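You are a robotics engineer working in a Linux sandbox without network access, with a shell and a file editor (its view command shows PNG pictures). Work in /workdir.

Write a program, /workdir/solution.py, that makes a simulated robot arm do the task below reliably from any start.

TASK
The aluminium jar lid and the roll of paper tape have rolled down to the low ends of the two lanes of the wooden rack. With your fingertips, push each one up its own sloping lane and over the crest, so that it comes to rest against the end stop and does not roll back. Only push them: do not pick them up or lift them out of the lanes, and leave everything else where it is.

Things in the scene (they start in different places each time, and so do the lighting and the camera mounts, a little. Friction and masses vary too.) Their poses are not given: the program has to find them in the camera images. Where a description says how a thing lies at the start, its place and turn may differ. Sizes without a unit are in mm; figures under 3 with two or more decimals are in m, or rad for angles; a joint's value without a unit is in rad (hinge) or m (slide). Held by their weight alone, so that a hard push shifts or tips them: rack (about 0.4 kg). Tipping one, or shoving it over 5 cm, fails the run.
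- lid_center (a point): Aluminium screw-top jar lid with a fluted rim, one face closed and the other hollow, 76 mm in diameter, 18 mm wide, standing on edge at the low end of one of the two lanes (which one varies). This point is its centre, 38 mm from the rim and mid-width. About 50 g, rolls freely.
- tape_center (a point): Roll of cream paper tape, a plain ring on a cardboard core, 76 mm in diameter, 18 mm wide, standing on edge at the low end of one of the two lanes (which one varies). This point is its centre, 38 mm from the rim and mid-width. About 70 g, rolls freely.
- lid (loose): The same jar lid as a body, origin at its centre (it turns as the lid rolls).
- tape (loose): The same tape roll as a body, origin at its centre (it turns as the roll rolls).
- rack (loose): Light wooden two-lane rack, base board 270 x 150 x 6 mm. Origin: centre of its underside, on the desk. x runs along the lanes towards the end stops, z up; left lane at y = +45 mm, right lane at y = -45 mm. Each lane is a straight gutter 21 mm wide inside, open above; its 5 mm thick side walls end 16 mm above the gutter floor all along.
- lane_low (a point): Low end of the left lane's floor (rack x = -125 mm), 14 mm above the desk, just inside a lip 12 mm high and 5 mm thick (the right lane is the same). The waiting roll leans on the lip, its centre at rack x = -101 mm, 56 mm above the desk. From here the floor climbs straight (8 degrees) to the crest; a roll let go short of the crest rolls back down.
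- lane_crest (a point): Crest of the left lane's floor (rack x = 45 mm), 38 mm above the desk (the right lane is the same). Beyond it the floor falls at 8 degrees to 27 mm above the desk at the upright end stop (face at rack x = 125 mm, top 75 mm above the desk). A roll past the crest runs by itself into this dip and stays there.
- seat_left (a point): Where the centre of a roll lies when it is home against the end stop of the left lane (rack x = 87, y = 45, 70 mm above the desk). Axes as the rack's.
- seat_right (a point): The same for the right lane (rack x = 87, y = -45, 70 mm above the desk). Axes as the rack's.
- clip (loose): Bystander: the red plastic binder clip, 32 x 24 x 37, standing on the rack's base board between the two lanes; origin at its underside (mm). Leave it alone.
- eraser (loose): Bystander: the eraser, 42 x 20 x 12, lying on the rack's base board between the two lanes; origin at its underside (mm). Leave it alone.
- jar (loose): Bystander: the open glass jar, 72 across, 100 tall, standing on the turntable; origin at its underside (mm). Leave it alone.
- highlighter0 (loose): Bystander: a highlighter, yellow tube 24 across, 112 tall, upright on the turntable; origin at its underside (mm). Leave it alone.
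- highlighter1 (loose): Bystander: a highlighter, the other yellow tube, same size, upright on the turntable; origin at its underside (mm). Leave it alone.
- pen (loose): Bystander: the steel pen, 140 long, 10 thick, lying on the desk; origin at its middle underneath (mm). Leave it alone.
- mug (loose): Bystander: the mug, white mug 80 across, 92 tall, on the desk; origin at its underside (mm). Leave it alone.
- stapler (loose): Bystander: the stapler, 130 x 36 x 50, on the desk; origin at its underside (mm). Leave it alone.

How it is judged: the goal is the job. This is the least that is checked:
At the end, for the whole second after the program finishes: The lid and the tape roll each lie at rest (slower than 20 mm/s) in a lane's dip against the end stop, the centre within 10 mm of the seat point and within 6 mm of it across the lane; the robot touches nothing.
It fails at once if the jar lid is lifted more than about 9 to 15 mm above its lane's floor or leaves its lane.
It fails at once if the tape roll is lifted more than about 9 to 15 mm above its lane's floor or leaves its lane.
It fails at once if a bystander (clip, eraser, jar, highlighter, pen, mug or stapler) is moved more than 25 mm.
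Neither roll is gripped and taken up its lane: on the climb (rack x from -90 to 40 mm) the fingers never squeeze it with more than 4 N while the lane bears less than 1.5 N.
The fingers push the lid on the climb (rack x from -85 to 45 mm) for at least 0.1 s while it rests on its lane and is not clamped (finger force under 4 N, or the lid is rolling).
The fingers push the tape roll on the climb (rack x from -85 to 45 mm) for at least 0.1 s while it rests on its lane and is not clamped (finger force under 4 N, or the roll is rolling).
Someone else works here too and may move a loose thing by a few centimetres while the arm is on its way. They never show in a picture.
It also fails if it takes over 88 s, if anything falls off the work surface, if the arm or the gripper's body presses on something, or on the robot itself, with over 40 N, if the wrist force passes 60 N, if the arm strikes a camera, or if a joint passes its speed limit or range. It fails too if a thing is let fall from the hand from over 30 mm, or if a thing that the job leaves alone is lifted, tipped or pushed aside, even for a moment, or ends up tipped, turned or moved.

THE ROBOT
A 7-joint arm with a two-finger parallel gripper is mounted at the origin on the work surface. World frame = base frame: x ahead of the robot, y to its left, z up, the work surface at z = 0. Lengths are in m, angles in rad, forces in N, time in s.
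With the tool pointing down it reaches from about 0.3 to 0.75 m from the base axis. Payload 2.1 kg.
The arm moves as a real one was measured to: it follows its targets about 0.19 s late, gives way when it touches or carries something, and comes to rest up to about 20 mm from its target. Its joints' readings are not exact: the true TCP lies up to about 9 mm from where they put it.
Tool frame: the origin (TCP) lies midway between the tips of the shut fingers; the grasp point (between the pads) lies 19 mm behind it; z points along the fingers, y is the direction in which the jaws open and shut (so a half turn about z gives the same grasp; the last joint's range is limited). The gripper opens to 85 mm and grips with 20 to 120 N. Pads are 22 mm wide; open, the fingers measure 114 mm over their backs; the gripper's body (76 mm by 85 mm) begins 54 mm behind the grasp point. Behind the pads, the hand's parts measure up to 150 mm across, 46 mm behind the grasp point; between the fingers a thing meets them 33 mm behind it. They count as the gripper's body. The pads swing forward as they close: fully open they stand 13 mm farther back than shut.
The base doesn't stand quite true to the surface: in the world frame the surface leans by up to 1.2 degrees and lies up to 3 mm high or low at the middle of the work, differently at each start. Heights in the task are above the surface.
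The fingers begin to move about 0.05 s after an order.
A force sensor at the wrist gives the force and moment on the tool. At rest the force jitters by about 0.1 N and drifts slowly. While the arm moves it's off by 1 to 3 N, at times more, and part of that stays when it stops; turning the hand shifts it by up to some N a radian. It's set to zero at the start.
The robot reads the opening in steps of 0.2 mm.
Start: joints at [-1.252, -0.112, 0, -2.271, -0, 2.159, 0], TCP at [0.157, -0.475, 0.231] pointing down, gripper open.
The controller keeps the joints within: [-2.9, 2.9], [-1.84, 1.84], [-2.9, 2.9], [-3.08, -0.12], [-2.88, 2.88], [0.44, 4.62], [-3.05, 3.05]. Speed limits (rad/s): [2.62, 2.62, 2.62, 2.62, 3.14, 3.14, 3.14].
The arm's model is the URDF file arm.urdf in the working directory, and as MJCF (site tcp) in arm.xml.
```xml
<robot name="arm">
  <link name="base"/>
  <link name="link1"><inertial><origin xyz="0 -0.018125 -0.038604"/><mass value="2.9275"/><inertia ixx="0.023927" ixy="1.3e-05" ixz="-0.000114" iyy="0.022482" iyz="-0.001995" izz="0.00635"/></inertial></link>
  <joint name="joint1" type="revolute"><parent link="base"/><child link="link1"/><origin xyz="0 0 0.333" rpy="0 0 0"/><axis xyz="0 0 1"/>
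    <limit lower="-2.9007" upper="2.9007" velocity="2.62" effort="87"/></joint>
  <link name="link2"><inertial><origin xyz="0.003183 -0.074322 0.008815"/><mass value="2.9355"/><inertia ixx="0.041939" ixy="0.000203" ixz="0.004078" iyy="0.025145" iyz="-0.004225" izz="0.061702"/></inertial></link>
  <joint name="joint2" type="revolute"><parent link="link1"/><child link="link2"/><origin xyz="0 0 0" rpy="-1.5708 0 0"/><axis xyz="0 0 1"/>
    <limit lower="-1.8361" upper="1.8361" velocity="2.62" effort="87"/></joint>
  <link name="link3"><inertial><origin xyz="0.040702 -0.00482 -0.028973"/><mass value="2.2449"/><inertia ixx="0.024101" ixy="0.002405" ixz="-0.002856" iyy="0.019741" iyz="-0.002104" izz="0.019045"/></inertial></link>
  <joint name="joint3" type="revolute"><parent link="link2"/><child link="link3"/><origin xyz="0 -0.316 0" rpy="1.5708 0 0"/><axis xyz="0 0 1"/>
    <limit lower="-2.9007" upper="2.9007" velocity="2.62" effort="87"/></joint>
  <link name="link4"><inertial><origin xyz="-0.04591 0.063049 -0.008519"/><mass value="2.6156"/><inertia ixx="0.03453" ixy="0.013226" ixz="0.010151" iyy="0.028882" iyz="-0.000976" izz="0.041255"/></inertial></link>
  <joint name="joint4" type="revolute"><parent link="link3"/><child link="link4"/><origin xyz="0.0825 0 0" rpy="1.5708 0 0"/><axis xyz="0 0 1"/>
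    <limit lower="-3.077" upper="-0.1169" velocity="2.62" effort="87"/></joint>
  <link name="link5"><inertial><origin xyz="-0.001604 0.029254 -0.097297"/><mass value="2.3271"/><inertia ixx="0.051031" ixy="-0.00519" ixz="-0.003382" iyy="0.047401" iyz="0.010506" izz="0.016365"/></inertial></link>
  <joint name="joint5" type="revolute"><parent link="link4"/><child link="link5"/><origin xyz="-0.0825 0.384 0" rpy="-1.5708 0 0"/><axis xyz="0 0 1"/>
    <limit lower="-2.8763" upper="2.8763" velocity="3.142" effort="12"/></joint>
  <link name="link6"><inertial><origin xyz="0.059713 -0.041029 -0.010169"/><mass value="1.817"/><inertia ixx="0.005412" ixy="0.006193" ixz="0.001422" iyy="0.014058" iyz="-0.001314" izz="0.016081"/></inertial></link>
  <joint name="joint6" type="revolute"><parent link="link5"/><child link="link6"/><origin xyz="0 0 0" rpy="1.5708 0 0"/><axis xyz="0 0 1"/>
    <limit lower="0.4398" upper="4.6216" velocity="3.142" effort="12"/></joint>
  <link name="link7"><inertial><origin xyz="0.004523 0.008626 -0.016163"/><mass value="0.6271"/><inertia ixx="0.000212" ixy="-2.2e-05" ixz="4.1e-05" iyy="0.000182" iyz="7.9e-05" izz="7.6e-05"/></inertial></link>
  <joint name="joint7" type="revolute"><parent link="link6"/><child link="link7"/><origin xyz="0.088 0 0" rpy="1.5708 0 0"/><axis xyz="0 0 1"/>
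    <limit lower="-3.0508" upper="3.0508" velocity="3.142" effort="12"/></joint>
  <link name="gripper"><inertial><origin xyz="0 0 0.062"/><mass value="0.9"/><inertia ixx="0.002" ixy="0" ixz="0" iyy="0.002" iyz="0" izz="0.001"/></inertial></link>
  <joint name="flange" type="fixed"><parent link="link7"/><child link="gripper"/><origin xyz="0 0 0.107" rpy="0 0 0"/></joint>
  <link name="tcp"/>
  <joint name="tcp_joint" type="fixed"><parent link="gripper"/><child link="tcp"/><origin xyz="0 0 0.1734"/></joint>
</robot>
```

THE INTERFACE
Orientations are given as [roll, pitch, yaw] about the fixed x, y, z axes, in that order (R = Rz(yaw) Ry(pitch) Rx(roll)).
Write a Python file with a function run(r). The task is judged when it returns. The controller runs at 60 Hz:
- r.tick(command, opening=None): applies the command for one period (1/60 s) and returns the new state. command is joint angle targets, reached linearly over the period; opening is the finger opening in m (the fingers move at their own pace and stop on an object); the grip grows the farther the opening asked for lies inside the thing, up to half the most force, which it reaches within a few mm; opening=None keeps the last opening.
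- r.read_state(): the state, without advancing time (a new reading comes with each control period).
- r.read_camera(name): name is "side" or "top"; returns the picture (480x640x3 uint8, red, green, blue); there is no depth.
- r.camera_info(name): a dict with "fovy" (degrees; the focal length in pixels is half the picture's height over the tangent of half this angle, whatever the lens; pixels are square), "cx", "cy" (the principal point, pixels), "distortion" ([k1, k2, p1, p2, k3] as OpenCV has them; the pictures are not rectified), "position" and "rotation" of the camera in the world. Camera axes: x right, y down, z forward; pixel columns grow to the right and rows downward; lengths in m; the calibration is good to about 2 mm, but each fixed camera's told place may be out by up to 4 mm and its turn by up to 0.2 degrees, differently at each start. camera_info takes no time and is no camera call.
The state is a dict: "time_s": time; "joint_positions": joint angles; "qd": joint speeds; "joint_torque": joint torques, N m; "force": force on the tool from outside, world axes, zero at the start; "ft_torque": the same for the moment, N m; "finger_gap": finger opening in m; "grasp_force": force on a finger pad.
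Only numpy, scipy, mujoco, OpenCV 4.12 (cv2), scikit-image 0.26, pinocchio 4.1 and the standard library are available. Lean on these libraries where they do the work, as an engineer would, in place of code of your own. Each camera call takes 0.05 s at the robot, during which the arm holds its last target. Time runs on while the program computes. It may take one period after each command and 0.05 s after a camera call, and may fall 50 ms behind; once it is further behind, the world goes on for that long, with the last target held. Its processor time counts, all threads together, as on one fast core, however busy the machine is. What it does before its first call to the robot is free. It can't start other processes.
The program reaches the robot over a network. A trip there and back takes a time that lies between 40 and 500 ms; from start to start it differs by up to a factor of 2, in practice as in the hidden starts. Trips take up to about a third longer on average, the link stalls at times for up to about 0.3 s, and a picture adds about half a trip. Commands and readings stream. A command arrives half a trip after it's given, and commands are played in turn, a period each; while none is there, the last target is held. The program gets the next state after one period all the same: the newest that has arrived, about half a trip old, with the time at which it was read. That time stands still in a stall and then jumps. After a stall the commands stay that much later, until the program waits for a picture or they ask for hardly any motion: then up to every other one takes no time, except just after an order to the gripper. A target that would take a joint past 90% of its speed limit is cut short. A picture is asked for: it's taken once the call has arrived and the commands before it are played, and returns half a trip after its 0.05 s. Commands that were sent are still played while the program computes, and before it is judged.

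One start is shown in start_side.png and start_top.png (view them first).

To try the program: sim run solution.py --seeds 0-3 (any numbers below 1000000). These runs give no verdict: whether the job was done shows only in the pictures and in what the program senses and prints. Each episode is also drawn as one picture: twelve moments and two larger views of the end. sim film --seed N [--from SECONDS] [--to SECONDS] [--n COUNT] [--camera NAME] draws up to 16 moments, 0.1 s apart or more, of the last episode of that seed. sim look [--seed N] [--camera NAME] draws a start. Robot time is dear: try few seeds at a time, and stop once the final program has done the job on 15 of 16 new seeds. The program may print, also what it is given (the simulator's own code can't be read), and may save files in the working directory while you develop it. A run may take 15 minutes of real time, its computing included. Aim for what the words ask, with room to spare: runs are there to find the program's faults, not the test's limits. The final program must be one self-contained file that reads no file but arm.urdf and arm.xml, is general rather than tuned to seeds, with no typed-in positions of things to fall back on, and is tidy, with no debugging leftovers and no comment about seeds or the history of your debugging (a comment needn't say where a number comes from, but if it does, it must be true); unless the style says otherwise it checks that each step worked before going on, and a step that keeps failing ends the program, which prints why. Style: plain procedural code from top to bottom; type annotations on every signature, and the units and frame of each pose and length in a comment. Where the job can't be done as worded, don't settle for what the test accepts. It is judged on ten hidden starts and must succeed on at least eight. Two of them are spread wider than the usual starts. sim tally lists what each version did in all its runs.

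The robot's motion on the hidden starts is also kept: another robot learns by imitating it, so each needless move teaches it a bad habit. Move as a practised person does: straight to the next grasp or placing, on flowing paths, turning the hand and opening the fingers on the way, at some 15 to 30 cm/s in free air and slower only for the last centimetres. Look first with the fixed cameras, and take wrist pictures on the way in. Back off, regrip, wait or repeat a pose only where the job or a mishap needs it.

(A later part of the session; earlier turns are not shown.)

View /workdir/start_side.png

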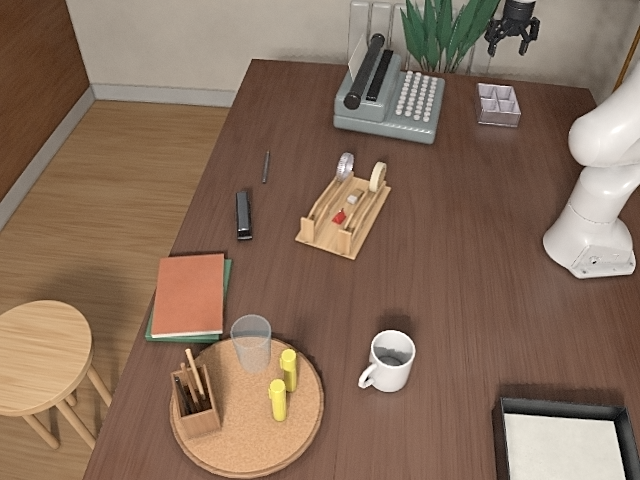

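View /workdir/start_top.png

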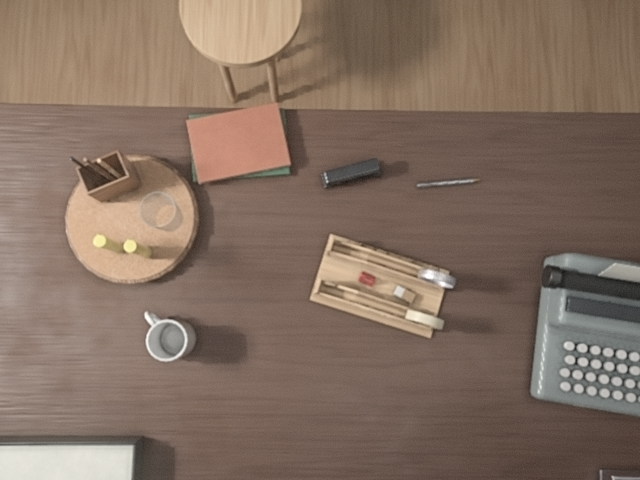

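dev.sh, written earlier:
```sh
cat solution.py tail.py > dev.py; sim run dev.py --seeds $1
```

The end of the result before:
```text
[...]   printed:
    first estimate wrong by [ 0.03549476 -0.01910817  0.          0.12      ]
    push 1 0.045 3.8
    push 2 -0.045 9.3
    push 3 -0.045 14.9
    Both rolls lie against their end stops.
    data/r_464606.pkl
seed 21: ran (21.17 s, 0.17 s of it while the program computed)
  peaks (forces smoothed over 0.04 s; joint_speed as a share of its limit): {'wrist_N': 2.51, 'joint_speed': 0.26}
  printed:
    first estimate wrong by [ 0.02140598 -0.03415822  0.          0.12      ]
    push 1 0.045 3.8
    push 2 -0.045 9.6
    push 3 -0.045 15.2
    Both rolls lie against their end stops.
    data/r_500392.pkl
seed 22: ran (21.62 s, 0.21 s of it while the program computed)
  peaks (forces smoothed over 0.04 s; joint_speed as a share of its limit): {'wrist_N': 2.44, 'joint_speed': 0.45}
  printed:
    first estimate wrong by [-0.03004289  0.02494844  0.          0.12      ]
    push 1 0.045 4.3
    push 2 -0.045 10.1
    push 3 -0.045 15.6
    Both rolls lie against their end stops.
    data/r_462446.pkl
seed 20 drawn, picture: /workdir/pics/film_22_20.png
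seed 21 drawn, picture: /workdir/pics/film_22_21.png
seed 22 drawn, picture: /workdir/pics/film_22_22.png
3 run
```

```bash
cd /workdir; cat solution.py; awk 'length>102' solution.py; sim film --seed 22 --from 4.5 --to 9 --n 16 --camera side
```

```text
"""Push the jar lid and the tape roll up their lanes and over the crest.

Units are m, rad, s and N unless a comment says otherwise. Frames:
  world: the robot's base frame.
  rack:  origin under the board's centre, x towards the end stops, z up.
  tool:  origin between the fingertips, z along the fingers, y across the jaws.
A rack pose is [x, y, z, yaw] of the rack frame in the world frame.
"""
from itertools import product
from typing import Any, Callable

import cv2
import mujoco
import numpy as np
from scipy.linalg import null_space
from scipy.ndimage import map_coordinates
from scipy.optimize import least_squares
from scipy.spatial.transform import Rotation

Array = np.ndarray
Record = dict[str, Any]

# The rack and the rolls (m, rack frame).
LANES = (0.045, -0.045)  # y of the left and the right lane
SLOPE = np.tan(np.radians(8))  # rise per length of the climb
RADIUS = 0.038
WAITING = (-0.101, 0.056)  # x, z of a roll's centre at the low end
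SEATED = (0.087, 0.070)  # x, z of a roll's centre against the end stop

# The push (m, rack frame; places are those of the TCP).
GAP = 0.008  # opening that widens the fingertips, but that no roll fits into
LEAN = np.radians(10)  # fingers point forward, so that they meet the rim just below its middle
WALL_CLEARANCE = 0.016  # fingertips above the lane's walls
STAGE_X, STAGE_Z = -0.180, 0.075  # behind the roll, in sight of the side camera
ENTRY_X, ENTRY_Z = -0.162, 0.048  # down behind the roll, just short of touching it
CLIMB_X = -0.110  # from here the fingertips follow the lane's slope
RELEASE_X = 0.016  # the roll's centre is then midway between crest and seat
OVER_Z = 0.125  # clears the rolls
LEAVE_X, LEAVE_Z = -0.060, 0.150  # from here the hand hides neither end of a lane
FREE_SPEED, NEAR_SPEED, PUSH_SPEED = 0.26, 0.16, 0.08  # m/s
FORCE_LIMIT = 12.0  # N at the wrist: far more than a roll needs
TRIES = 3  # looks or pushes before a step is given up

# The arm's servo, fitted to logged motion: springs and dampers at the joints and at the flange.
DT = 1 / 60
JOINT_STIFFNESS = np.array([30.6, 17.7, 30.1, 8.1, 7.0, 9.1, 1.9])  # N m/rad
JOINT_DAMPING = np.array([6.2, 4.8, 5.4, 2.6, 1.1, 1.4, 0.35])  # N m s/rad
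JOINT_FRICTION = np.array([0.52, 0.70, 0.43, 0.39, 0.21, 0.20, 0.14])  # N m
JOINT_BIAS = np.array([0.0, -0.90, 0.14, 0.72, 0.05, 0.22, -0.02])  # N m
FLANGE_STIFFNESS = np.repeat([222.0, 6.4], 3)  # N/m, N m/rad
FLANGE_DAMPING = np.repeat([35.0, 1.4], 3)  # N s/m, N m s/rad
TRIM_GAIN, TRIM_LIMIT = 1.0, 0.015  # 1/s, m: feedback on the distance from the path

MODEL = mujoco.MjModel.from_xml_path("arm.xml")
DATA = mujoco.MjData(MODEL)


# ---------------------------------------------------------------- geometry

def yaw_matrix(yaw: float) -> Array:
    """Rotation by yaw (rad) about z."""
    return Rotation.from_euler("z", yaw).as_matrix()


def to_world(rack: Array, points: Array) -> Array:
    """Rack-frame points (m) in the world frame."""
    return np.asarray(points) @ yaw_matrix(rack[3]).T + rack[:3]


def to_rack(rack: Array, points: Array) -> Array:
    """World points (m) in the rack frame."""
    return (points - rack[:3]) @ yaw_matrix(rack[3])


def corners(xs: tuple, ys: tuple, zs: tuple) -> Array:
    """All points with the given coordinates (m, in the caller's frame)."""
    return np.array(list(product(xs, ys, zs)))


def rim(centre: tuple, ys: tuple, angles: Array) -> Array:
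    """Points on the rim of a roll with centre x, z (m, rack frame); angles from +x towards +z."""
    return np.array([[centre[0] + RADIUS * np.cos(a), y, centre[1] + RADIUS * np.sin(a)]
                     for a in angles for y in ys])


def rack_shape(centres: list) -> list[Array]:
    """Convex parts of the rack with a roll at centre x, z in each lane (m, rack frame)."""
    parts = [corners((-0.135, 0.135), (-0.075, 0.075), (0.0, 0.006))]
    for y, centre in zip(LANES, centres):
        sides = (y - 0.0155, y + 0.0155)
        walls = [corners((x,), sides, (0.006, top))
                 for x, top in ((-0.130, 0.029), (0.045, 0.054), (0.125, 0.043))]
        parts += [np.vstack(walls), corners((0.125, 0.130), sides, (0.006, 0.075)),
                  rim(centre, (y - 0.009, y + 0.009), np.radians(np.arange(0, 360, 18)))]
    return parts


def hand_shape() -> list[Array]:
    """Convex parts of the hand at the opening GAP: fingers, linkage, body (m, tool frame)."""
    fingers = ((0.011, 0.012, 0.0), (0.011, 0.0165, -0.008), (0.011, 0.0165, -0.045))
    linkage = ((0.009, 0.032, -0.040), (0.009, 0.064, -0.084), (0.009, 0.028, -0.120))
    body = [[0.0375 * np.cos(a), 0.0375 * np.sin(a), z]
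            for a in np.radians(np.arange(0, 360, 30)) for z in (-0.120, -0.155)]
    return [np.vstack([corners((-x, x), (-y, y), (z,)) for x, y, z in sections])
            for sections in (fingers, linkage)] + [np.array(body)]


def lane_point(x: float, y: float) -> Array:
    """TCP at pushing height over the climb (m, rack frame)."""
    return np.array([x, y, 0.030 + (x + 0.125) * SLOPE + WALL_CLEARANCE])


# ---------------------------------------------------------------- vision

def camera_model(info: Record) -> Record:
    """Intrinsics (pixels) and the camera's pose (m, world frame)."""
    focal = 240 / np.tan(np.radians(info["fovy"]) / 2)
    return {"matrix": np.array([[focal, 0, info["cx"]], [0, focal, info["cy"]], [0, 0, 1]]),
            "distortion": np.array(info["distortion"], float),
            "position": np.array(info["position"], float),
            "rotation": Rotation.from_euler("xyz", info["rotation"]).as_matrix()}


def project(camera: Record, points: Array) -> Array:
    """Pixels (column, row) of world points (m)."""
    local = (points - camera["position"]) @ camera["rotation"]
    zero = np.zeros(3)
    return cv2.projectPoints(local, zero, zero, camera["matrix"], camera["distortion"])[0][:, 0]


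def sample(image: Array, pixels: Array) -> Array:
    """Interpolated values of a one-channel image at pixels (column, row)."""
    return map_coordinates(image, [pixels[..., 1], pixels[..., 0]], order=1, mode="nearest")


def rack_cues(picture: Array) -> tuple[Array, Array]:
    """Brightness, and a hue that ignores shadows; rack and rolls exceed the desk in both."""
    red, green, blue = cv2.split(np.log(picture.astype(np.float32) + 8))
    return green, cv2.GaussianBlur(2 * green - red - blue, (0, 0), 0.8)


def outline(camera: Record, parts: list[Array], place: Callable) -> tuple[Array, Array]:
    """Points on the silhouette (m, the parts' frame) and their outward normals in the picture.

    place takes points from the parts' frame to the world frame.
    """
    mask = np.zeros((480, 640), np.uint8)
    points, normals = [], []
    for part in parts:
        pixels = project(camera, place(part)).astype(np.float32)
        hull = cv2.convexHull(pixels, returnPoints=False)[:, 0]
        cv2.fillConvexPoly(mask, np.round(pixels[hull] * 16).astype(np.int32), 1, shift=4)
        for i, j in zip(hull, np.roll(hull, -1)):
            edge = pixels[j] - pixels[i]
            length = np.hypot(*edge)
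            count = round(length / 2.5)
            for k in range(count):
                points.append(part[i] + (k + 0.5) / count * (part[j] - part[i]))
                normals.append([edge[1] / length, -edge[0] / length])
    points, normals = np.array(points), np.array(normals)
    free = sample(mask, project(camera, place(points)) + 2 * normals) == 0
    return points[free], normals[free]


def best_shift(cue: Array, pixels: Array, normals: Array, span: int) -> Array:
    """Shift (pixels, within span) at which cue falls most across an outline."""
    steps = np.arange(-span, span + 1, 2)
    shifts = np.array(list(product(steps, steps)))
    shifted = pixels + shifts[:, None]
    drop = sample(cue, shifted - 2 * normals) - sample(cue, shifted + 2 * normals)
    return shifts[np.clip(drop, -0.15, 0.15).sum(axis=1).argmax()]


def fit_outline(camera: Record, cues: tuple[Array, Array], parts: list[Array],
                place: Callable, guess: Array, span: int) -> tuple[Array, float]:
    """Parameters for which place(parameters, points) puts the silhouette on the picture's edges.

    Both cues fall from the thing to its background: the first gives the edge, the second
    confirms it. The guess may be out by span pixels. Also returns the share of the
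    silhouette that was found within a pixel.
    """
    sharp, soft = cues
    for slack, reach in ((span, 5.0), (0, 4.0), (0, 2.5)):  # pixels: whole outline, each point
        points, normals = outline(camera, parts, lambda p: place(guess, p))
        pixels = project(camera, place(guess, points))
        pixels += best_shift(soft, pixels, normals, slack)
        steps = np.arange(-reach, reach + 0.1, 0.25)
        out = normals[:, None]
        line = pixels[:, None] + steps[:, None] * out
        drop = sample(sharp, line - 0.75 * out) - sample(sharp, line + 0.75 * out)
        trust = (sample(soft, line - 2.5 * out) - sample(soft, line + 2.5 * out)) / 0.1
        strength = drop * np.clip(trust, 0, 1)
        best = strength.argmax(axis=1)
        found = (strength.max(axis=1) > 0.08) & (best > 0) & (best < len(steps) - 1)
        if found.sum() < 10:
            return guess, 0.0
        edges = line[found, best[found]]
        fit = least_squares(
            lambda v: ((project(camera, place(v, points[found])) - edges) * normals[found]).sum(1),
            guess, loss="soft_l1" if slack else "cauchy", f_scale=reach / 4, x_scale="jac",
            max_nfev=20)
        guess = fit.x
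    return guess, float((np.abs(fit.fun) < 1).sum() / len(points))


def fit_rack(camera: Record, cues: tuple[Array, Array], guess: Array, centres: list,
             span: int) -> tuple[Array, float]:
    """Rack pose within span pixels of guess (m, rad, world frame), and the share of it found."""
    flat, share = fit_outline(camera, cues, rack_shape(centres),
                              lambda v, p: to_world(np.insert(v, 2, 0.0), p), guess[[0, 1, 3]], span)
    return np.insert(flat, 2, 0.0), share


def search_board(camera: Record, hue: Array, middle: Array, span: float, yaws: Array) -> Array:
    """Rough rack pose (m, rad, world frame) within span (m) of middle (m, world x, y)."""
    cell, half = 0.005, 36  # m per cell of the plan view; cells from a template's middle to its edge
    reach = round(span / cell) + half
    offsets = np.arange(-reach, reach + 1) * cell
    x, y = np.meshgrid(middle[0] + offsets, middle[1] + offsets)
    plan = sample(hue, project(camera, np.c_[x.ravel(), y.ravel(), np.full(x.size, 0.006)]))
    plan = np.clip((plan - np.median(plan)) / 0.12, 0, 1).astype(np.float32).reshape(x.shape)
    u, v = np.meshgrid(*[np.arange(-half, half + 1) * cell] * 2)
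    matches = []
    for yaw in yaws:
        beyond = np.maximum(np.abs(u * np.cos(yaw) + v * np.sin(yaw)) - 0.135,
                            np.abs(v * np.cos(yaw) - u * np.sin(yaw)) - 0.075)
        board, desk = (beyond < 0) & (beyond > -0.03), (beyond > 0) & (beyond < 0.02)
        template = (board / board.sum() - desk / desk.sum()).astype(np.float32)
        _, score, _, (i, j) = cv2.minMaxLoc(cv2.matchTemplate(plan, template, cv2.TM_CCORR))
        matches.append((score, x[0, i + half], y[j + half, 0], 0.0, yaw))
    return np.array(max(matches)[1:])


def find_rack(r: Any) -> tuple[Array, Record]:
    """Rack pose (m, rad, world frame) from both cameras, and the side camera tied to that pose."""
    top, side = (camera_model(r.camera_info(name)) for name in ("top", "side"))
    centres = [WAITING, WAITING]
    for _ in range(TRIES):
        top_cues, side_cues = (rack_cues(r.read_camera(name)) for name in ("top", "side"))
        rough = search_board(top, top_cues[1], top["position"][:2], 0.3, np.radians(range(0, 180, 5)))
        from_side, side_share = max((fit_rack(side, side_cues, rough + [0, 0, 0, turn], centres, 8)
                                     for turn in (0.0, np.pi)), key=lambda fit: fit[1])
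        from_top, top_share = fit_rack(top, top_cues, np.r_[rough[:3], from_side[3]], centres, 4)
        if min(side_share, top_share) > 0.5 and np.linalg.norm((from_top - from_side)[:2]) < 0.025:
            rack = 0.7 * from_top + 0.3 * from_side
            side["position"] += (rack - from_side)[:3]
            return rack, side
    raise RuntimeError("the cameras do not show the rack with both rolls at its low end")


def is_seated(camera: Record, picture: Array, rack: Array, y: float) -> bool | None:
    """Whether the roll in the lane at y (m, rack frame) is at the stop rather than the low end.

    None if it is at neither. Both rolls are far less red than the wood and the desk.
    """
    red, green, _ = cv2.split(np.log(picture.astype(np.float32) + 8))
    walls = corners(np.linspace(-0.05, 0.04, 9), (y - 0.013, y + 0.013), (0.035,))
    treads = [rim(centre, (y - 0.003, y + 0.003), np.radians(np.arange(30, 111, 10)))
              for centre in (WAITING, SEATED)]
    wood, low, home = (np.median(sample(red - green, project(camera, to_world(rack, points))))
                       for points in [walls] + treads)
    return bool(home < low) if min(home, low) < 0.65 * wood else None


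def look(r: Any, camera: Record, rack: Array, centres: list) -> tuple[Array, Array, list[bool]]:
    """A side picture, the rack's pose in it (m, rad, world frame), and which rolls are seated.

    The rack is sought around its last pose, since someone may have moved it. centres are
    where the rolls are expected (x, z in m, rack frame).
    """
    for _ in range(TRIES):
        picture = r.read_camera("side")
        cues = rack_cues(picture)
        fits = [fit_rack(camera, cues, rack, centres, 4)]
        if fits[0][1] < 0.7:
            fits += [fit_rack(camera, cues, rack + [0, 0, 0, turn], centres, 32)
                     for turn in (-0.2, 0.0, 0.2)]
        pose, share = max(fits, key=lambda fit: fit[1])
        seated = [is_seated(camera, picture, pose, y) for y in LANES]
        if share > 0.5 and None not in seated:
            return picture, pose, seated
    raise RuntimeError("the side camera does not show the rack with a roll at rest in each lane")


def hand_error(camera: Record, picture: Array, joints: Array) -> Array | None:
    """How far the hand is seen from where the joints put it (m, world frame), or None if unseen.

    Only the part across the line of sight shows in one picture.
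    """
    position, rotation = tcp_pose(joints)
    across = null_space((position - camera["position"])[None])
    red, _, blue = cv2.split(picture.astype(np.float32))
    dark = -np.log(np.maximum(2 * red - blue, 0) + 20)  # the hand is dark and grey
    shift, share = fit_outline(camera, (dark, dark), hand_shape(),
                               lambda v, p: p @ rotation.T + position + across @ v, np.zeros(2), 6)
    return across @ shift if share > 0.35 and np.linalg.norm(shift) < 0.02 else None


# ---------------------------------------------------------------- motion

def tcp_pose(joints: Array) -> tuple[Array, Array]:
    """TCP position (m) and rotation in the world frame; leaves DATA at these joint angles."""
    DATA.qpos[:] = joints
    mujoco.mj_kinematics(MODEL, DATA)
    mujoco.mj_comPos(MODEL, DATA)
    return DATA.site("tcp").xpos.copy(), DATA.site("tcp").xmat.reshape(3, 3).copy()


def jacobian(point: Array) -> Array:
    """Jacobian, at DATA's joint angles, of the hand's point that lies at point (m, world frame)."""
    result = np.zeros((6, 7))
    mujoco.mj_jac(MODEL, DATA, result[:3], result[3:], point, MODEL.body("gripper").id)
    return result


def solve_joints(joints: Array, position: Array, rotation: Array) -> Array:
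    """Joint angles next to joints that put the TCP at position (m) and rotation (world frame)."""
    for _ in range(2):
        at, facing = tcp_pose(joints)
        error = np.r_[position - at, Rotation.from_matrix(rotation @ facing.T).as_rotvec()]
        jac = jacobian(at)
        joints = joints + jac.T @ np.linalg.solve(jac @ jac.T + 1e-4 * np.eye(6), error)
    return joints


def step(r: Any, arm: Record, position: Array, rotation: Array) -> None:
    """One period towards a TCP pose (m, world frame), leading the servo by its lag and friction."""
    joints = solve_joints(arm["joints"], position, rotation)
    speed = (joints - arm["joints"]) / DT
    at, _ = tcp_pose(joints)
    flange = jacobian(DATA.body("gripper").xpos)
    inertial = np.zeros(7)
    mujoco.mj_forward(MODEL, DATA)
    mujoco.mj_mulM(MODEL, DATA, inertial, (speed - arm["speed"]) / DT)
    sliding = np.clip(arm["sliding"] + speed * DT / 0.004, -1, 1)  # friction turns over 4 mrad
    torque = (inertial + JOINT_DAMPING * speed + flange.T @ (FLANGE_DAMPING * (flange @ speed))
              + JOINT_FRICTION * sliding + JOINT_BIAS)
    stiffness = np.diag(JOINT_STIFFNESS) + flange.T @ (FLANGE_STIFFNESS[:, None] * flange)
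    lead = np.linalg.solve(stiffness, torque)
    trim = np.linalg.pinv(jacobian(at)) @ np.r_[arm["trim"], 0, 0, 0]
    state = r.tick(joints + lead + trim, GAP)

    # Readings come late, so they are compared with the nearest point of the recent path.
    trail = np.vstack([arm["trail"][-60:], position])
    misses = trail - tcp_pose(state["joint_positions"])[0]
    miss = misses[np.linalg.norm(misses, axis=1).argmin()]
    if state["time_s"] > arm["state"]["time_s"]:
        elapsed = min(state["time_s"] - arm["state"]["time_s"], 3 * DT)
        arm["trim"] = np.clip(arm["trim"] + TRIM_GAIN * elapsed * miss, -TRIM_LIMIT, TRIM_LIMIT)
    arm.update(joints=joints, speed=speed, sliding=sliding, trail=trail, state=state)


def timed_path(points: Array, speeds: list[float]) -> Array:
    """A position per period through points (m, world frame) at a speed (m/s) for each leg.

    Smoothing over half a second rounds the corners and eases the start and the stop.
    """
    times = np.r_[0, np.cumsum(np.linalg.norm(np.diff(points, axis=0), axis=1) / speeds)]
    window = np.hanning(33)[1:-1]
    margin = (len(window) - 1) * DT
    ticks = np.arange(-margin, times[-1] + margin + DT, DT)
    return np.column_stack([np.convolve(np.interp(ticks, times, axis), window / window.sum(), "valid")
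                            for axis in points.T])


def push_rotation(rack: Array, present: Array) -> Array:
    """Tool rotation (world frame) with the jaws across the lanes, the way round nearer to present."""
    along = np.array([np.sin(LEAN), 0.0, -np.cos(LEAN)])
    across = np.array([0.0, 1.0, 0.0])
    rotation = yaw_matrix(rack[3]) @ np.column_stack([np.cross(across, along), across, along])
    return rotation if rotation[:, 1] @ present[:, 1] > 0 else rotation * [-1, -1, 1]


def move(r: Any, arm: Record, rack: Array, points: list, speeds: list[float]) -> bool:
    """Flow through points (m, rack frame), turning the hand on the way; False if it meets something."""
    start, facing = tcp_pose(arm["joints"])
    path = timed_path(np.vstack([start, to_world(rack, points)]), speeds)
    turn = Rotation.from_matrix(push_rotation(rack, facing) @ facing.T).as_rotvec()
    rest_force = arm["state"]["force"]
    for position, share in zip(path, np.linspace(0, 1, len(path))):
        eased = share ** 2 * (3 - 2 * share)
        step(r, arm, position, Rotation.from_rotvec(eased * turn).as_matrix() @ facing)
        if np.linalg.norm(arm["state"]["force"] - rest_force) > FORCE_LIMIT:
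            arm["speed"] = np.zeros(7)
            return False
    return True


# ---------------------------------------------------------------- the job

def hand_in_rack(arm: Record, rack: Array) -> Array:
    """Where the TCP has been sent (m, rack frame)."""
    return to_rack(rack, tcp_pose(arm["joints"])[0])


def travel(r: Any, arm: Record, rack: Array, points: list, last_speed: float) -> None:
    """Move through free air along points (m, rack frame), the last leg at last_speed (m/s)."""
    if not move(r, arm, rack, points, [FREE_SPEED] * (len(points) - 1) + [last_speed]):
        hand = to_rack(rack, tcp_pose(arm["state"]["joint_positions"])[0])
        move(r, arm, rack, [hand + [0, 0, 0.05]], [NEAR_SPEED])
        raise RuntimeError("the hand met something on its way")


def go_behind(r: Any, arm: Record, rack: Array, y: float) -> None:
    """Arc over the rolls and down to behind the lane at y (m, rack frame)."""
    hand = hand_in_rack(arm, rack)
    stage = np.array([STAGE_X, y, STAGE_Z])
    back = (hand - stage) * [1, 1, 0]
    if np.linalg.norm(back) < 0.02:
        points = [stage]
    elif hand[2] > OVER_Z:
        points = [stage + 0.06 * back / np.linalg.norm(back) + [0, 0, 0.06], stage]
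    else:
        rise = [max(hand[0] - 0.055, STAGE_X), 0.85 * hand[1] + 0.15 * y, OVER_Z]
        points = [rise, [STAGE_X + 0.03, y, OVER_Z], stage]
    travel(r, arm, rack, points, NEAR_SPEED)


def push(r: Any, arm: Record, rack: Array, y: float) -> bool:
    """Push the roll in the lane at y (m, rack frame) over the crest; False if the hand is blocked."""
    hand = hand_in_rack(arm, rack)
    stage, entry = [STAGE_X, y, STAGE_Z], [ENTRY_X, y, ENTRY_Z]
    points = [entry, lane_point(CLIMB_X, y), lane_point(RELEASE_X, y)]
    if np.linalg.norm(hand - stage) > 0.018:  # the rack was moved: line up behind the roll first
        points = [[min(hand[0], STAGE_X), hand[1], STAGE_Z], stage] + points
    if move(r, arm, rack, points, [NEAR_SPEED] * (len(points) - 3) + [PUSH_SPEED] * 3):
        return True
    # Let the roll down on the fingertips, so that it does not run at the lip.
    hand = to_rack(rack, tcp_pose(arm["state"]["joint_positions"])[0])
    lift = np.array([0, 0, 0.008])
    move(r, arm, rack, [hand + lift, entry + lift, stage], [PUSH_SPEED] * 3)
    return False


def seat_rolls(r: Any) -> None:
    """Do the job; raises RuntimeError if a step keeps failing."""
    rack, side = find_rack(r)  # pose: m, rad, world frame
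    state = r.read_state()
    joints = np.array(state["joint_positions"])
    arm = {"joints": joints, "speed": np.zeros(7), "sliding": np.zeros(7), "trim": np.zeros(3),
           "trail": tcp_pose(joints)[0][None], "state": state}
    correction = np.zeros(4)  # takes the rack's pose as seen to its pose as the joints measure it
    centres = [WAITING, WAITING]
    pushes = [0, 0]
    todo = [0, 1] if hand_in_rack(arm, rack)[1] > 0 else [1, 0]

    while todo:
        lane = todo[0]
        if pushes[lane] == TRIES:
            raise RuntimeError(f"the {('left', 'right')[lane]} roll is not home after {TRIES} pushes")
        go_behind(r, arm, rack + correction, LANES[lane])
        picture, rack, seated = look(r, side, rack, centres)
        arm["state"] = r.read_state()
        error = hand_error(side, picture, arm["state"]["joint_positions"])
        if error is None:
            print("The hand is not clear in the picture; going by the joints' readings.")
        else:
            correction[:3] = -error

        pushes[lane] += 1
        if not seated[lane]:
            seated[lane] = push(r, arm, rack + correction, LANES[lane])
        centres = [SEATED if done else WAITING for done in seated]
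        if all(seated):
            travel(r, arm, rack + correction, [[LEAVE_X, LANES[lane], LEAVE_Z]], FREE_SPEED)
            _, rack, seated = look(r, side, rack, centres)
            centres = [SEATED if done else WAITING for done in seated]
        todo = [i for i in (lane, 1 - lane) if not seated[i]]


def run(r: Any) -> None:
    """Seat both rolls, and say how it went."""
    try:
        seat_rolls(r)
        print("Both rolls lie against their end stops.")
    except RuntimeError as failure:
        print(f"Stopped: {failure}.")
    """Flow through points (m, rack frame), turning the hand on the way; False if it meets something."""
picture: /workdir/pics/part_0_22.png
```

View /workdir/pics/part_0_22.png

```bash
cd /workdir; mkdir -p looks; for s in $(seq 100 159); do f=$(sim look --seed $s --camera top | awk '{print $2}'); mv $f looks/$s.png; done
cat > cs.py <<'E'
from solution import *
import solution as S, pickle,glob
info=pickle.load(open(glob.glob('data/g*')[0],'rb'))['top_info']; info['position']=np.array([.465,.11,1.22]); info['rotation']=np.array([-3.013,0,-1.57])
cam=camera_model(info); out=[]
mm=cv2.minMaxLoc; maps=[]
def spy(m): maps.append(m); return mm(m)
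cv2.minMaxLoc=spy
for f in sorted(glob.glob('looks/*')):
    im=cv2.imread(f)[:,:,::-1]; cu=rack_cues(im); maps.clear()
    p=search_board(cam,cu[1],cam['position'][:2],.3,np.radians(range(0,180,5)))
    m=np.max(maps,0); b=m.max(); j,i=np.unravel_index(m.argmax(),m.shape); m[max(j-24,0):j+24,max(i-24,0):i+24]=0
    q,sh=fit_rack(cam,cu,p,[WAITING]*2,4); out.append([int(f[6:9]),b,m.max(),sh,*q[:2],np.degrees(q[3])])
np.set_printoptions(precision=2,suppress=True); out=np.array(out); print(out[np.argsort(out[:,1]-out[:,2])][:8]); print(out.min(0),out.max(0)); print(out[np.argsort(out[:,5])][:4])
E
python cs.py
```

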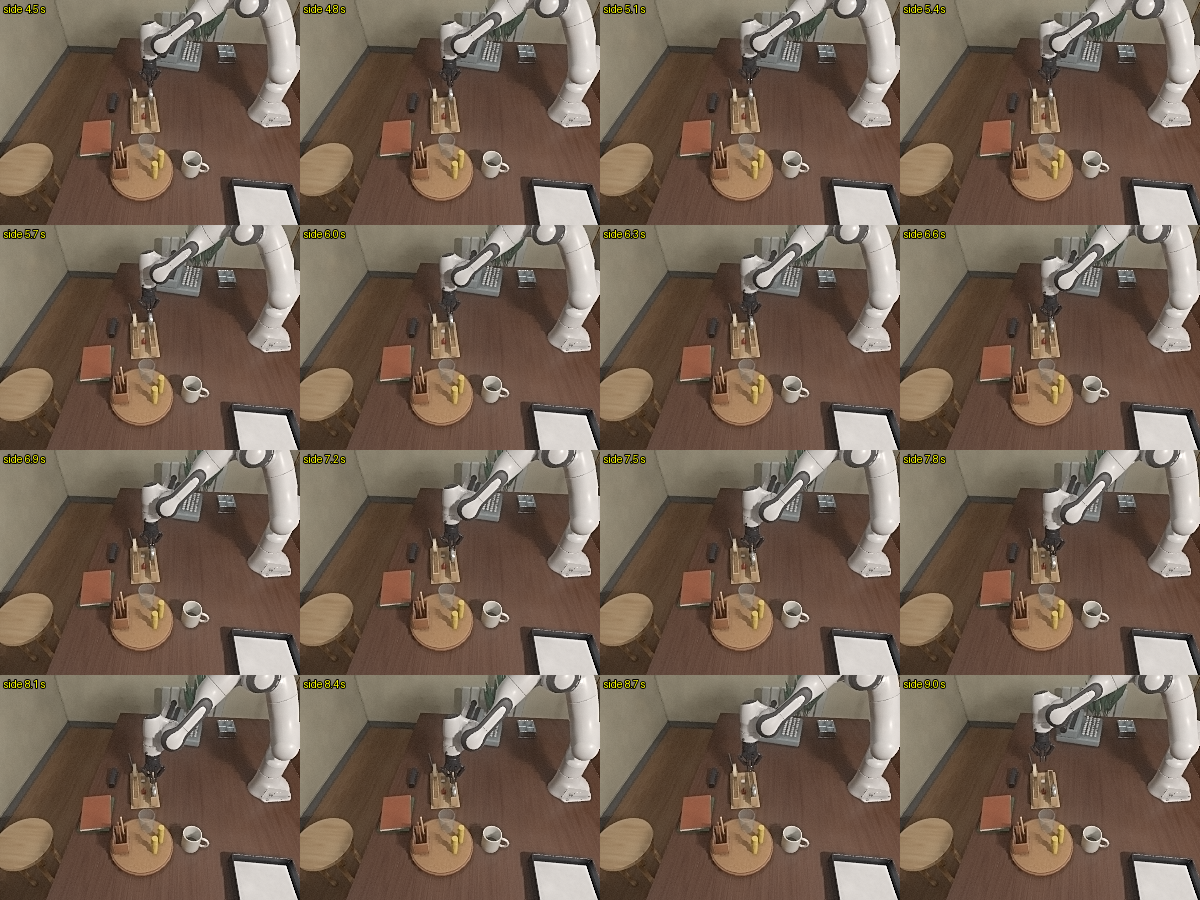

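```text
[[108.     0.67   0.51   0.53   0.47  -0.03  78.26]
 [135.     0.53   0.37   0.89   0.51   0.03 124.21]
 [142.     0.67   0.47   0.49   0.58  -0.04 122.23]
 [156.     0.76   0.54   0.95   0.55  -0.15  62.28]
 [132.     0.7    0.47   0.7    0.49   0.13 117.49]
 [145.     0.68   0.45   0.64   0.52  -0.08  70.76]
 [144.     0.64   0.4    0.76   0.59  -0.05  63.07]
 [141.     0.67   0.41   0.49   0.59  -0.06  68.08]]
[100.     0.51   0.23   0.49   0.47  -0.18  56.37] [159.     0.83   0.54   0.98   0.66   0.13 124.21]
[[136.     0.7    0.29   0.91   0.5   -0.18  81.36]
 [114.     0.69   0.39   0.51   0.53  -0.18 103.07]
 [156.     0.76   0.54   0.95   0.55  -0.15  62.28]
 [137.     0.72   0.28   0.98   0.63  -0.15  99.58]]
```

```bash
cd /workdir; mv data/r_* old/; for s in 136 114 137 156; do sh dev.sh $s | grep -v '^1 run'; done; python -c "
import cv2,numpy as np
cv2.imwrite('m.png',np.hstack([cv2.resize(cv2.imread('looks/%d.png'%s)[150:450,340:640],None,fx=1.5,fy=1.5) for s in (136,114,137,156)]))"; python off.py $(ls -tr data/r_*)
```

View /workdir/m.png

```text
seed 136: ran (31.27 s, 0.31 s of it while the program computed)
  peaks (forces smoothed over 0.04 s; joint_speed as a share of its limit): {'wrist_N': 5.72, 'joint_speed': 0.34}
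  printed:
    Stopped: the right roll is not home after 3 pushes.
    data/r_491090.pkl
seed 136 drawn, picture: /workdir/pics/film_23_136.png
seed 114: ran (4.19 s, 0.1 s of it while the program computed)
  peaks (forces smoothed over 0.04 s; joint_speed as a share of its limit): {'wrist_N': 25.59, 'joint_speed': 0.23}
  printed:
    Stopped: the hand met something on its way.
    data/r_473106.pkl
seed 114 drawn, picture: /workdir/pics/film_24_114.png
seed 137: ran (15.07 s, 0.08 s of it while the program computed)
  peaks (forces smoothed over 0.04 s; joint_speed as a share of its limit): {'wrist_N': 2.51, 'joint_speed': 0.5}
  printed:
    Both rolls lie against their end stops.
    data/r_445369.pkl
seed 137 drawn, picture: /workdir/pics/film_25_137.png
seed 156: ran (11.83 s, 0.08 s of it while the program computed)
  peaks (forces smoothed over 0.04 s; joint_speed as a share of its limit): {'wrist_N': 12.35, 'joint_speed': 0.3}
  printed:
    Stopped: the hand met something on its way.
    data/r_457790.pkl
seed 156 drawn, picture: /workdir/pics/film_26_156.png
data/r_491090.pkl [ 470.  -171.4    0.    81.1] [0.72, 0.67, 0.97] camshift [ 2.5 -1.9  0. ]
   d [ 0.  -0.   0.  -0.1] [0.72, 0.8] [False, False] hand [ 3.7 -1.6 -5.2] cpu 0.030
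   d [-0.1  0.4  0.  -0.3] [0.77, 0.55] [False, False] hand [ 5.1 -1.5 -7.1] cpu 0.031
   d [-0.2  0.3  0.  -0.2] [0.79, 0.62] [False, False] hand [ 5.1 -1.9 -7.1] cpu 0.031
   push dz -1.0..5.0 dy 2.2 xmax 17.3
data/r_473106.pkl [ 515.2 -170.2    0.   103.9] [0.79, 0.61, 0.95] camshift [ 0.4 -1.   0. ]
data/r_445369.pkl [ 595.7 -133.9    0.    98.5] [0.91, 0.75, 0.98] camshift [-2.9  8.7  0. ]
   d [ 0.   0.1  0.  -0. ] [0.9, 0.58] [False, False] hand [ 1.2 -0.2 -1.9] cpu 0.027
   d [0.3 0.5 0.  0.1] [0.96, 0.77] [True, False] hand [ 1.3 -1.6 -2.1] cpu 0.025
   d [0.3 0.8 0.  0.2] [0.95, 0.75] [True, True] hand [ 0.6 -1.3 -1. ] cpu 0.026
   push dz -0.2..3.3 dy 1.6 xmax 13.7
   push dz -0.3..4.6 dy 1.2 xmax 15.9
data/r_457790.pkl [ 548.4 -137.4    0.    60.7] [0.97, 0.6, 0.83] camshift [4.1 2.1 0. ]
   d [-0.1  0.   0.  -0.3] [0.97, 0.74] [False, False] hand [ 0.6 -1.3  0. ] cpu 0.028
   d [ 0.4  0.4  0.  -0.3] [0.96, 0.71] [True, False] hand [ 1.3 -0.7 -1.2] cpu 0.030
   push dz -3.3..4.6 dy 1.7 xmax 15.7
mean hand [ 1.5  2.1 -3.2] [0.8 1.8 2.7]
```

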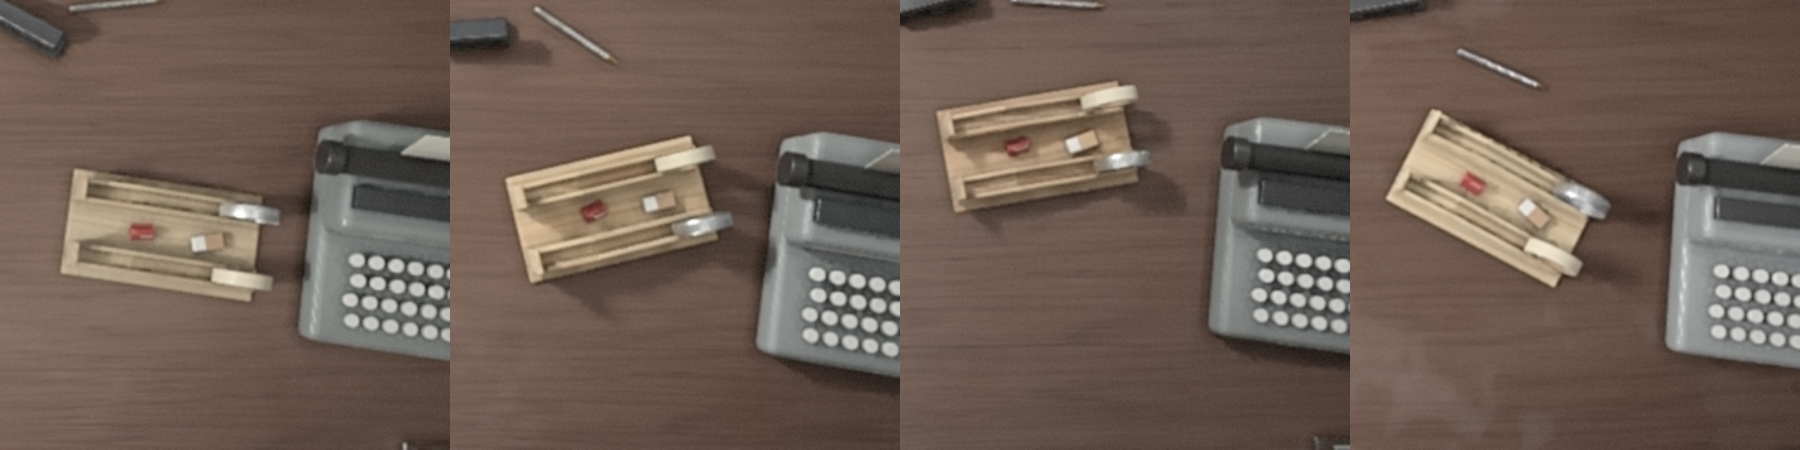

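```bash
cd /workdir; cat > w.py <<'E'
from solution import *
import pickle,sys
np.set_printoptions(precision=1,suppress=True,linewidth=170)
for f in sys.argv[1:]:
    d=pickle.load(open(f,'rb')); print(f,[(p[2],round(p[3]['time_s'],2)) for p in d['pics']])
    for k,l in enumerate(d['log']):
        F=l['s']['force']
        if np.linalg.norm(F)>4.5 and k%3==0:
            p=tcp_pose(l['s']['joint_positions'])[0]
            print(k,l['mv'],round(l['s']['time_s'],2),'w',p*1e3,'rack',to_rack(l['rack'],p)*1e3,'F',F,'M',l['s']['ft_torque']*10)
E
python w.py data/r_491090.pkl data/r_473106.pkl data/r_457790.pkl; python -c "
import pickle,cv2,numpy as np
d=pickle.load(open('data/r_491090.pkl','rb'))
T=[cv2.resize(p[1][60:240,280:480,::-1],None,fx=3,fy=3,interpolation=cv2.INTER_CUBIC) for p in d['pics'][1:7]]
cv2.imwrite('m.png',np.vstack([np.hstack(T[:3]),np.hstack(T[3:])]))"
```

View /workdir/m.png

View /workdir/pics/film_26_156.png

```text
data/r_491090.pkl [(0, 0.21), (0, 0.5), (117, 2.86), (406, 7.98), (545, 10.62), (838, 15.92), (1133, 21.32), (1425, 26.61)]
456 5 8.82 w [ 486.5 -343.1   51.6] rack [-162.2  -45.3   44.5] F [-6.9 -0.8  3.9] M [-3.7 10.7  0.6]
1182 11 22.27 w [ 486.8 -342.    52.2] rack [-161.5  -45.3   45.1] F [-6.6 -0.6  6.3] M [-3.6  9.7 -0.1]
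data/r_473106.pkl [(0, 0.21), (0, 0.49)]
126 1 2.71 w [ 497.2 -361.8   89.4] rack [-181.8   63.4   89.4] F [-39.3   8.4  32. ] M [27.7 77.7 19. ]
data/r_457790.pkl [(0, 0.22), (0, 0.52), (130, 3.08), (423, 8.34)]
459 4 8.94 w [ 501.2 -315.4   63.5] rack [-177.4  -47.7   62.3] F [-28.7   8.4  34.5] M [16.1 28.8  8.1]
462 6 9.0 w [ 500.3 -313.    61.3] rack [-175.7  -45.7   60.1] F [-5.3  0.7  4.5] M [-0.2  7.9  1.2]
465 6 9.05 w [ 499.9 -310.4   59.2] rack [-173.6  -44.1   58. ] F [-6.1  1.5  3.9] M [0.5 8.6 1.5]
468 6 9.1 w [ 500.2 -307.5   56.9] rack [-170.9  -42.9   55.7] F [-6.4  0.2  3.3] M [-1.5  9.6  0.3]
489 7 9.43 w [ 504.8 -299.6   51.5] rack [-161.8  -43.    50.3] F [ 1.3  5.6 -1.9] M [11.3 -1.8  5.3]
492 7 9.43 w [ 504.8 -299.6   51.5] rack [-161.8  -43.    50.3] F [ 1.3  5.6 -1.9] M [11.3 -1.8  5.3]
495 7 9.43 w [ 504.8 -299.6   51.5] rack [-161.8  -43.    50.3] F [ 1.3  5.6 -1.9] M [11.3 -1.8  5.3]
498 7 9.43 w [ 504.8 -299.6   51.5] rack [-161.8  -43.    50.3] F [ 1.3  5.6 -1.9] M [11.3 -1.8  5.3]
```

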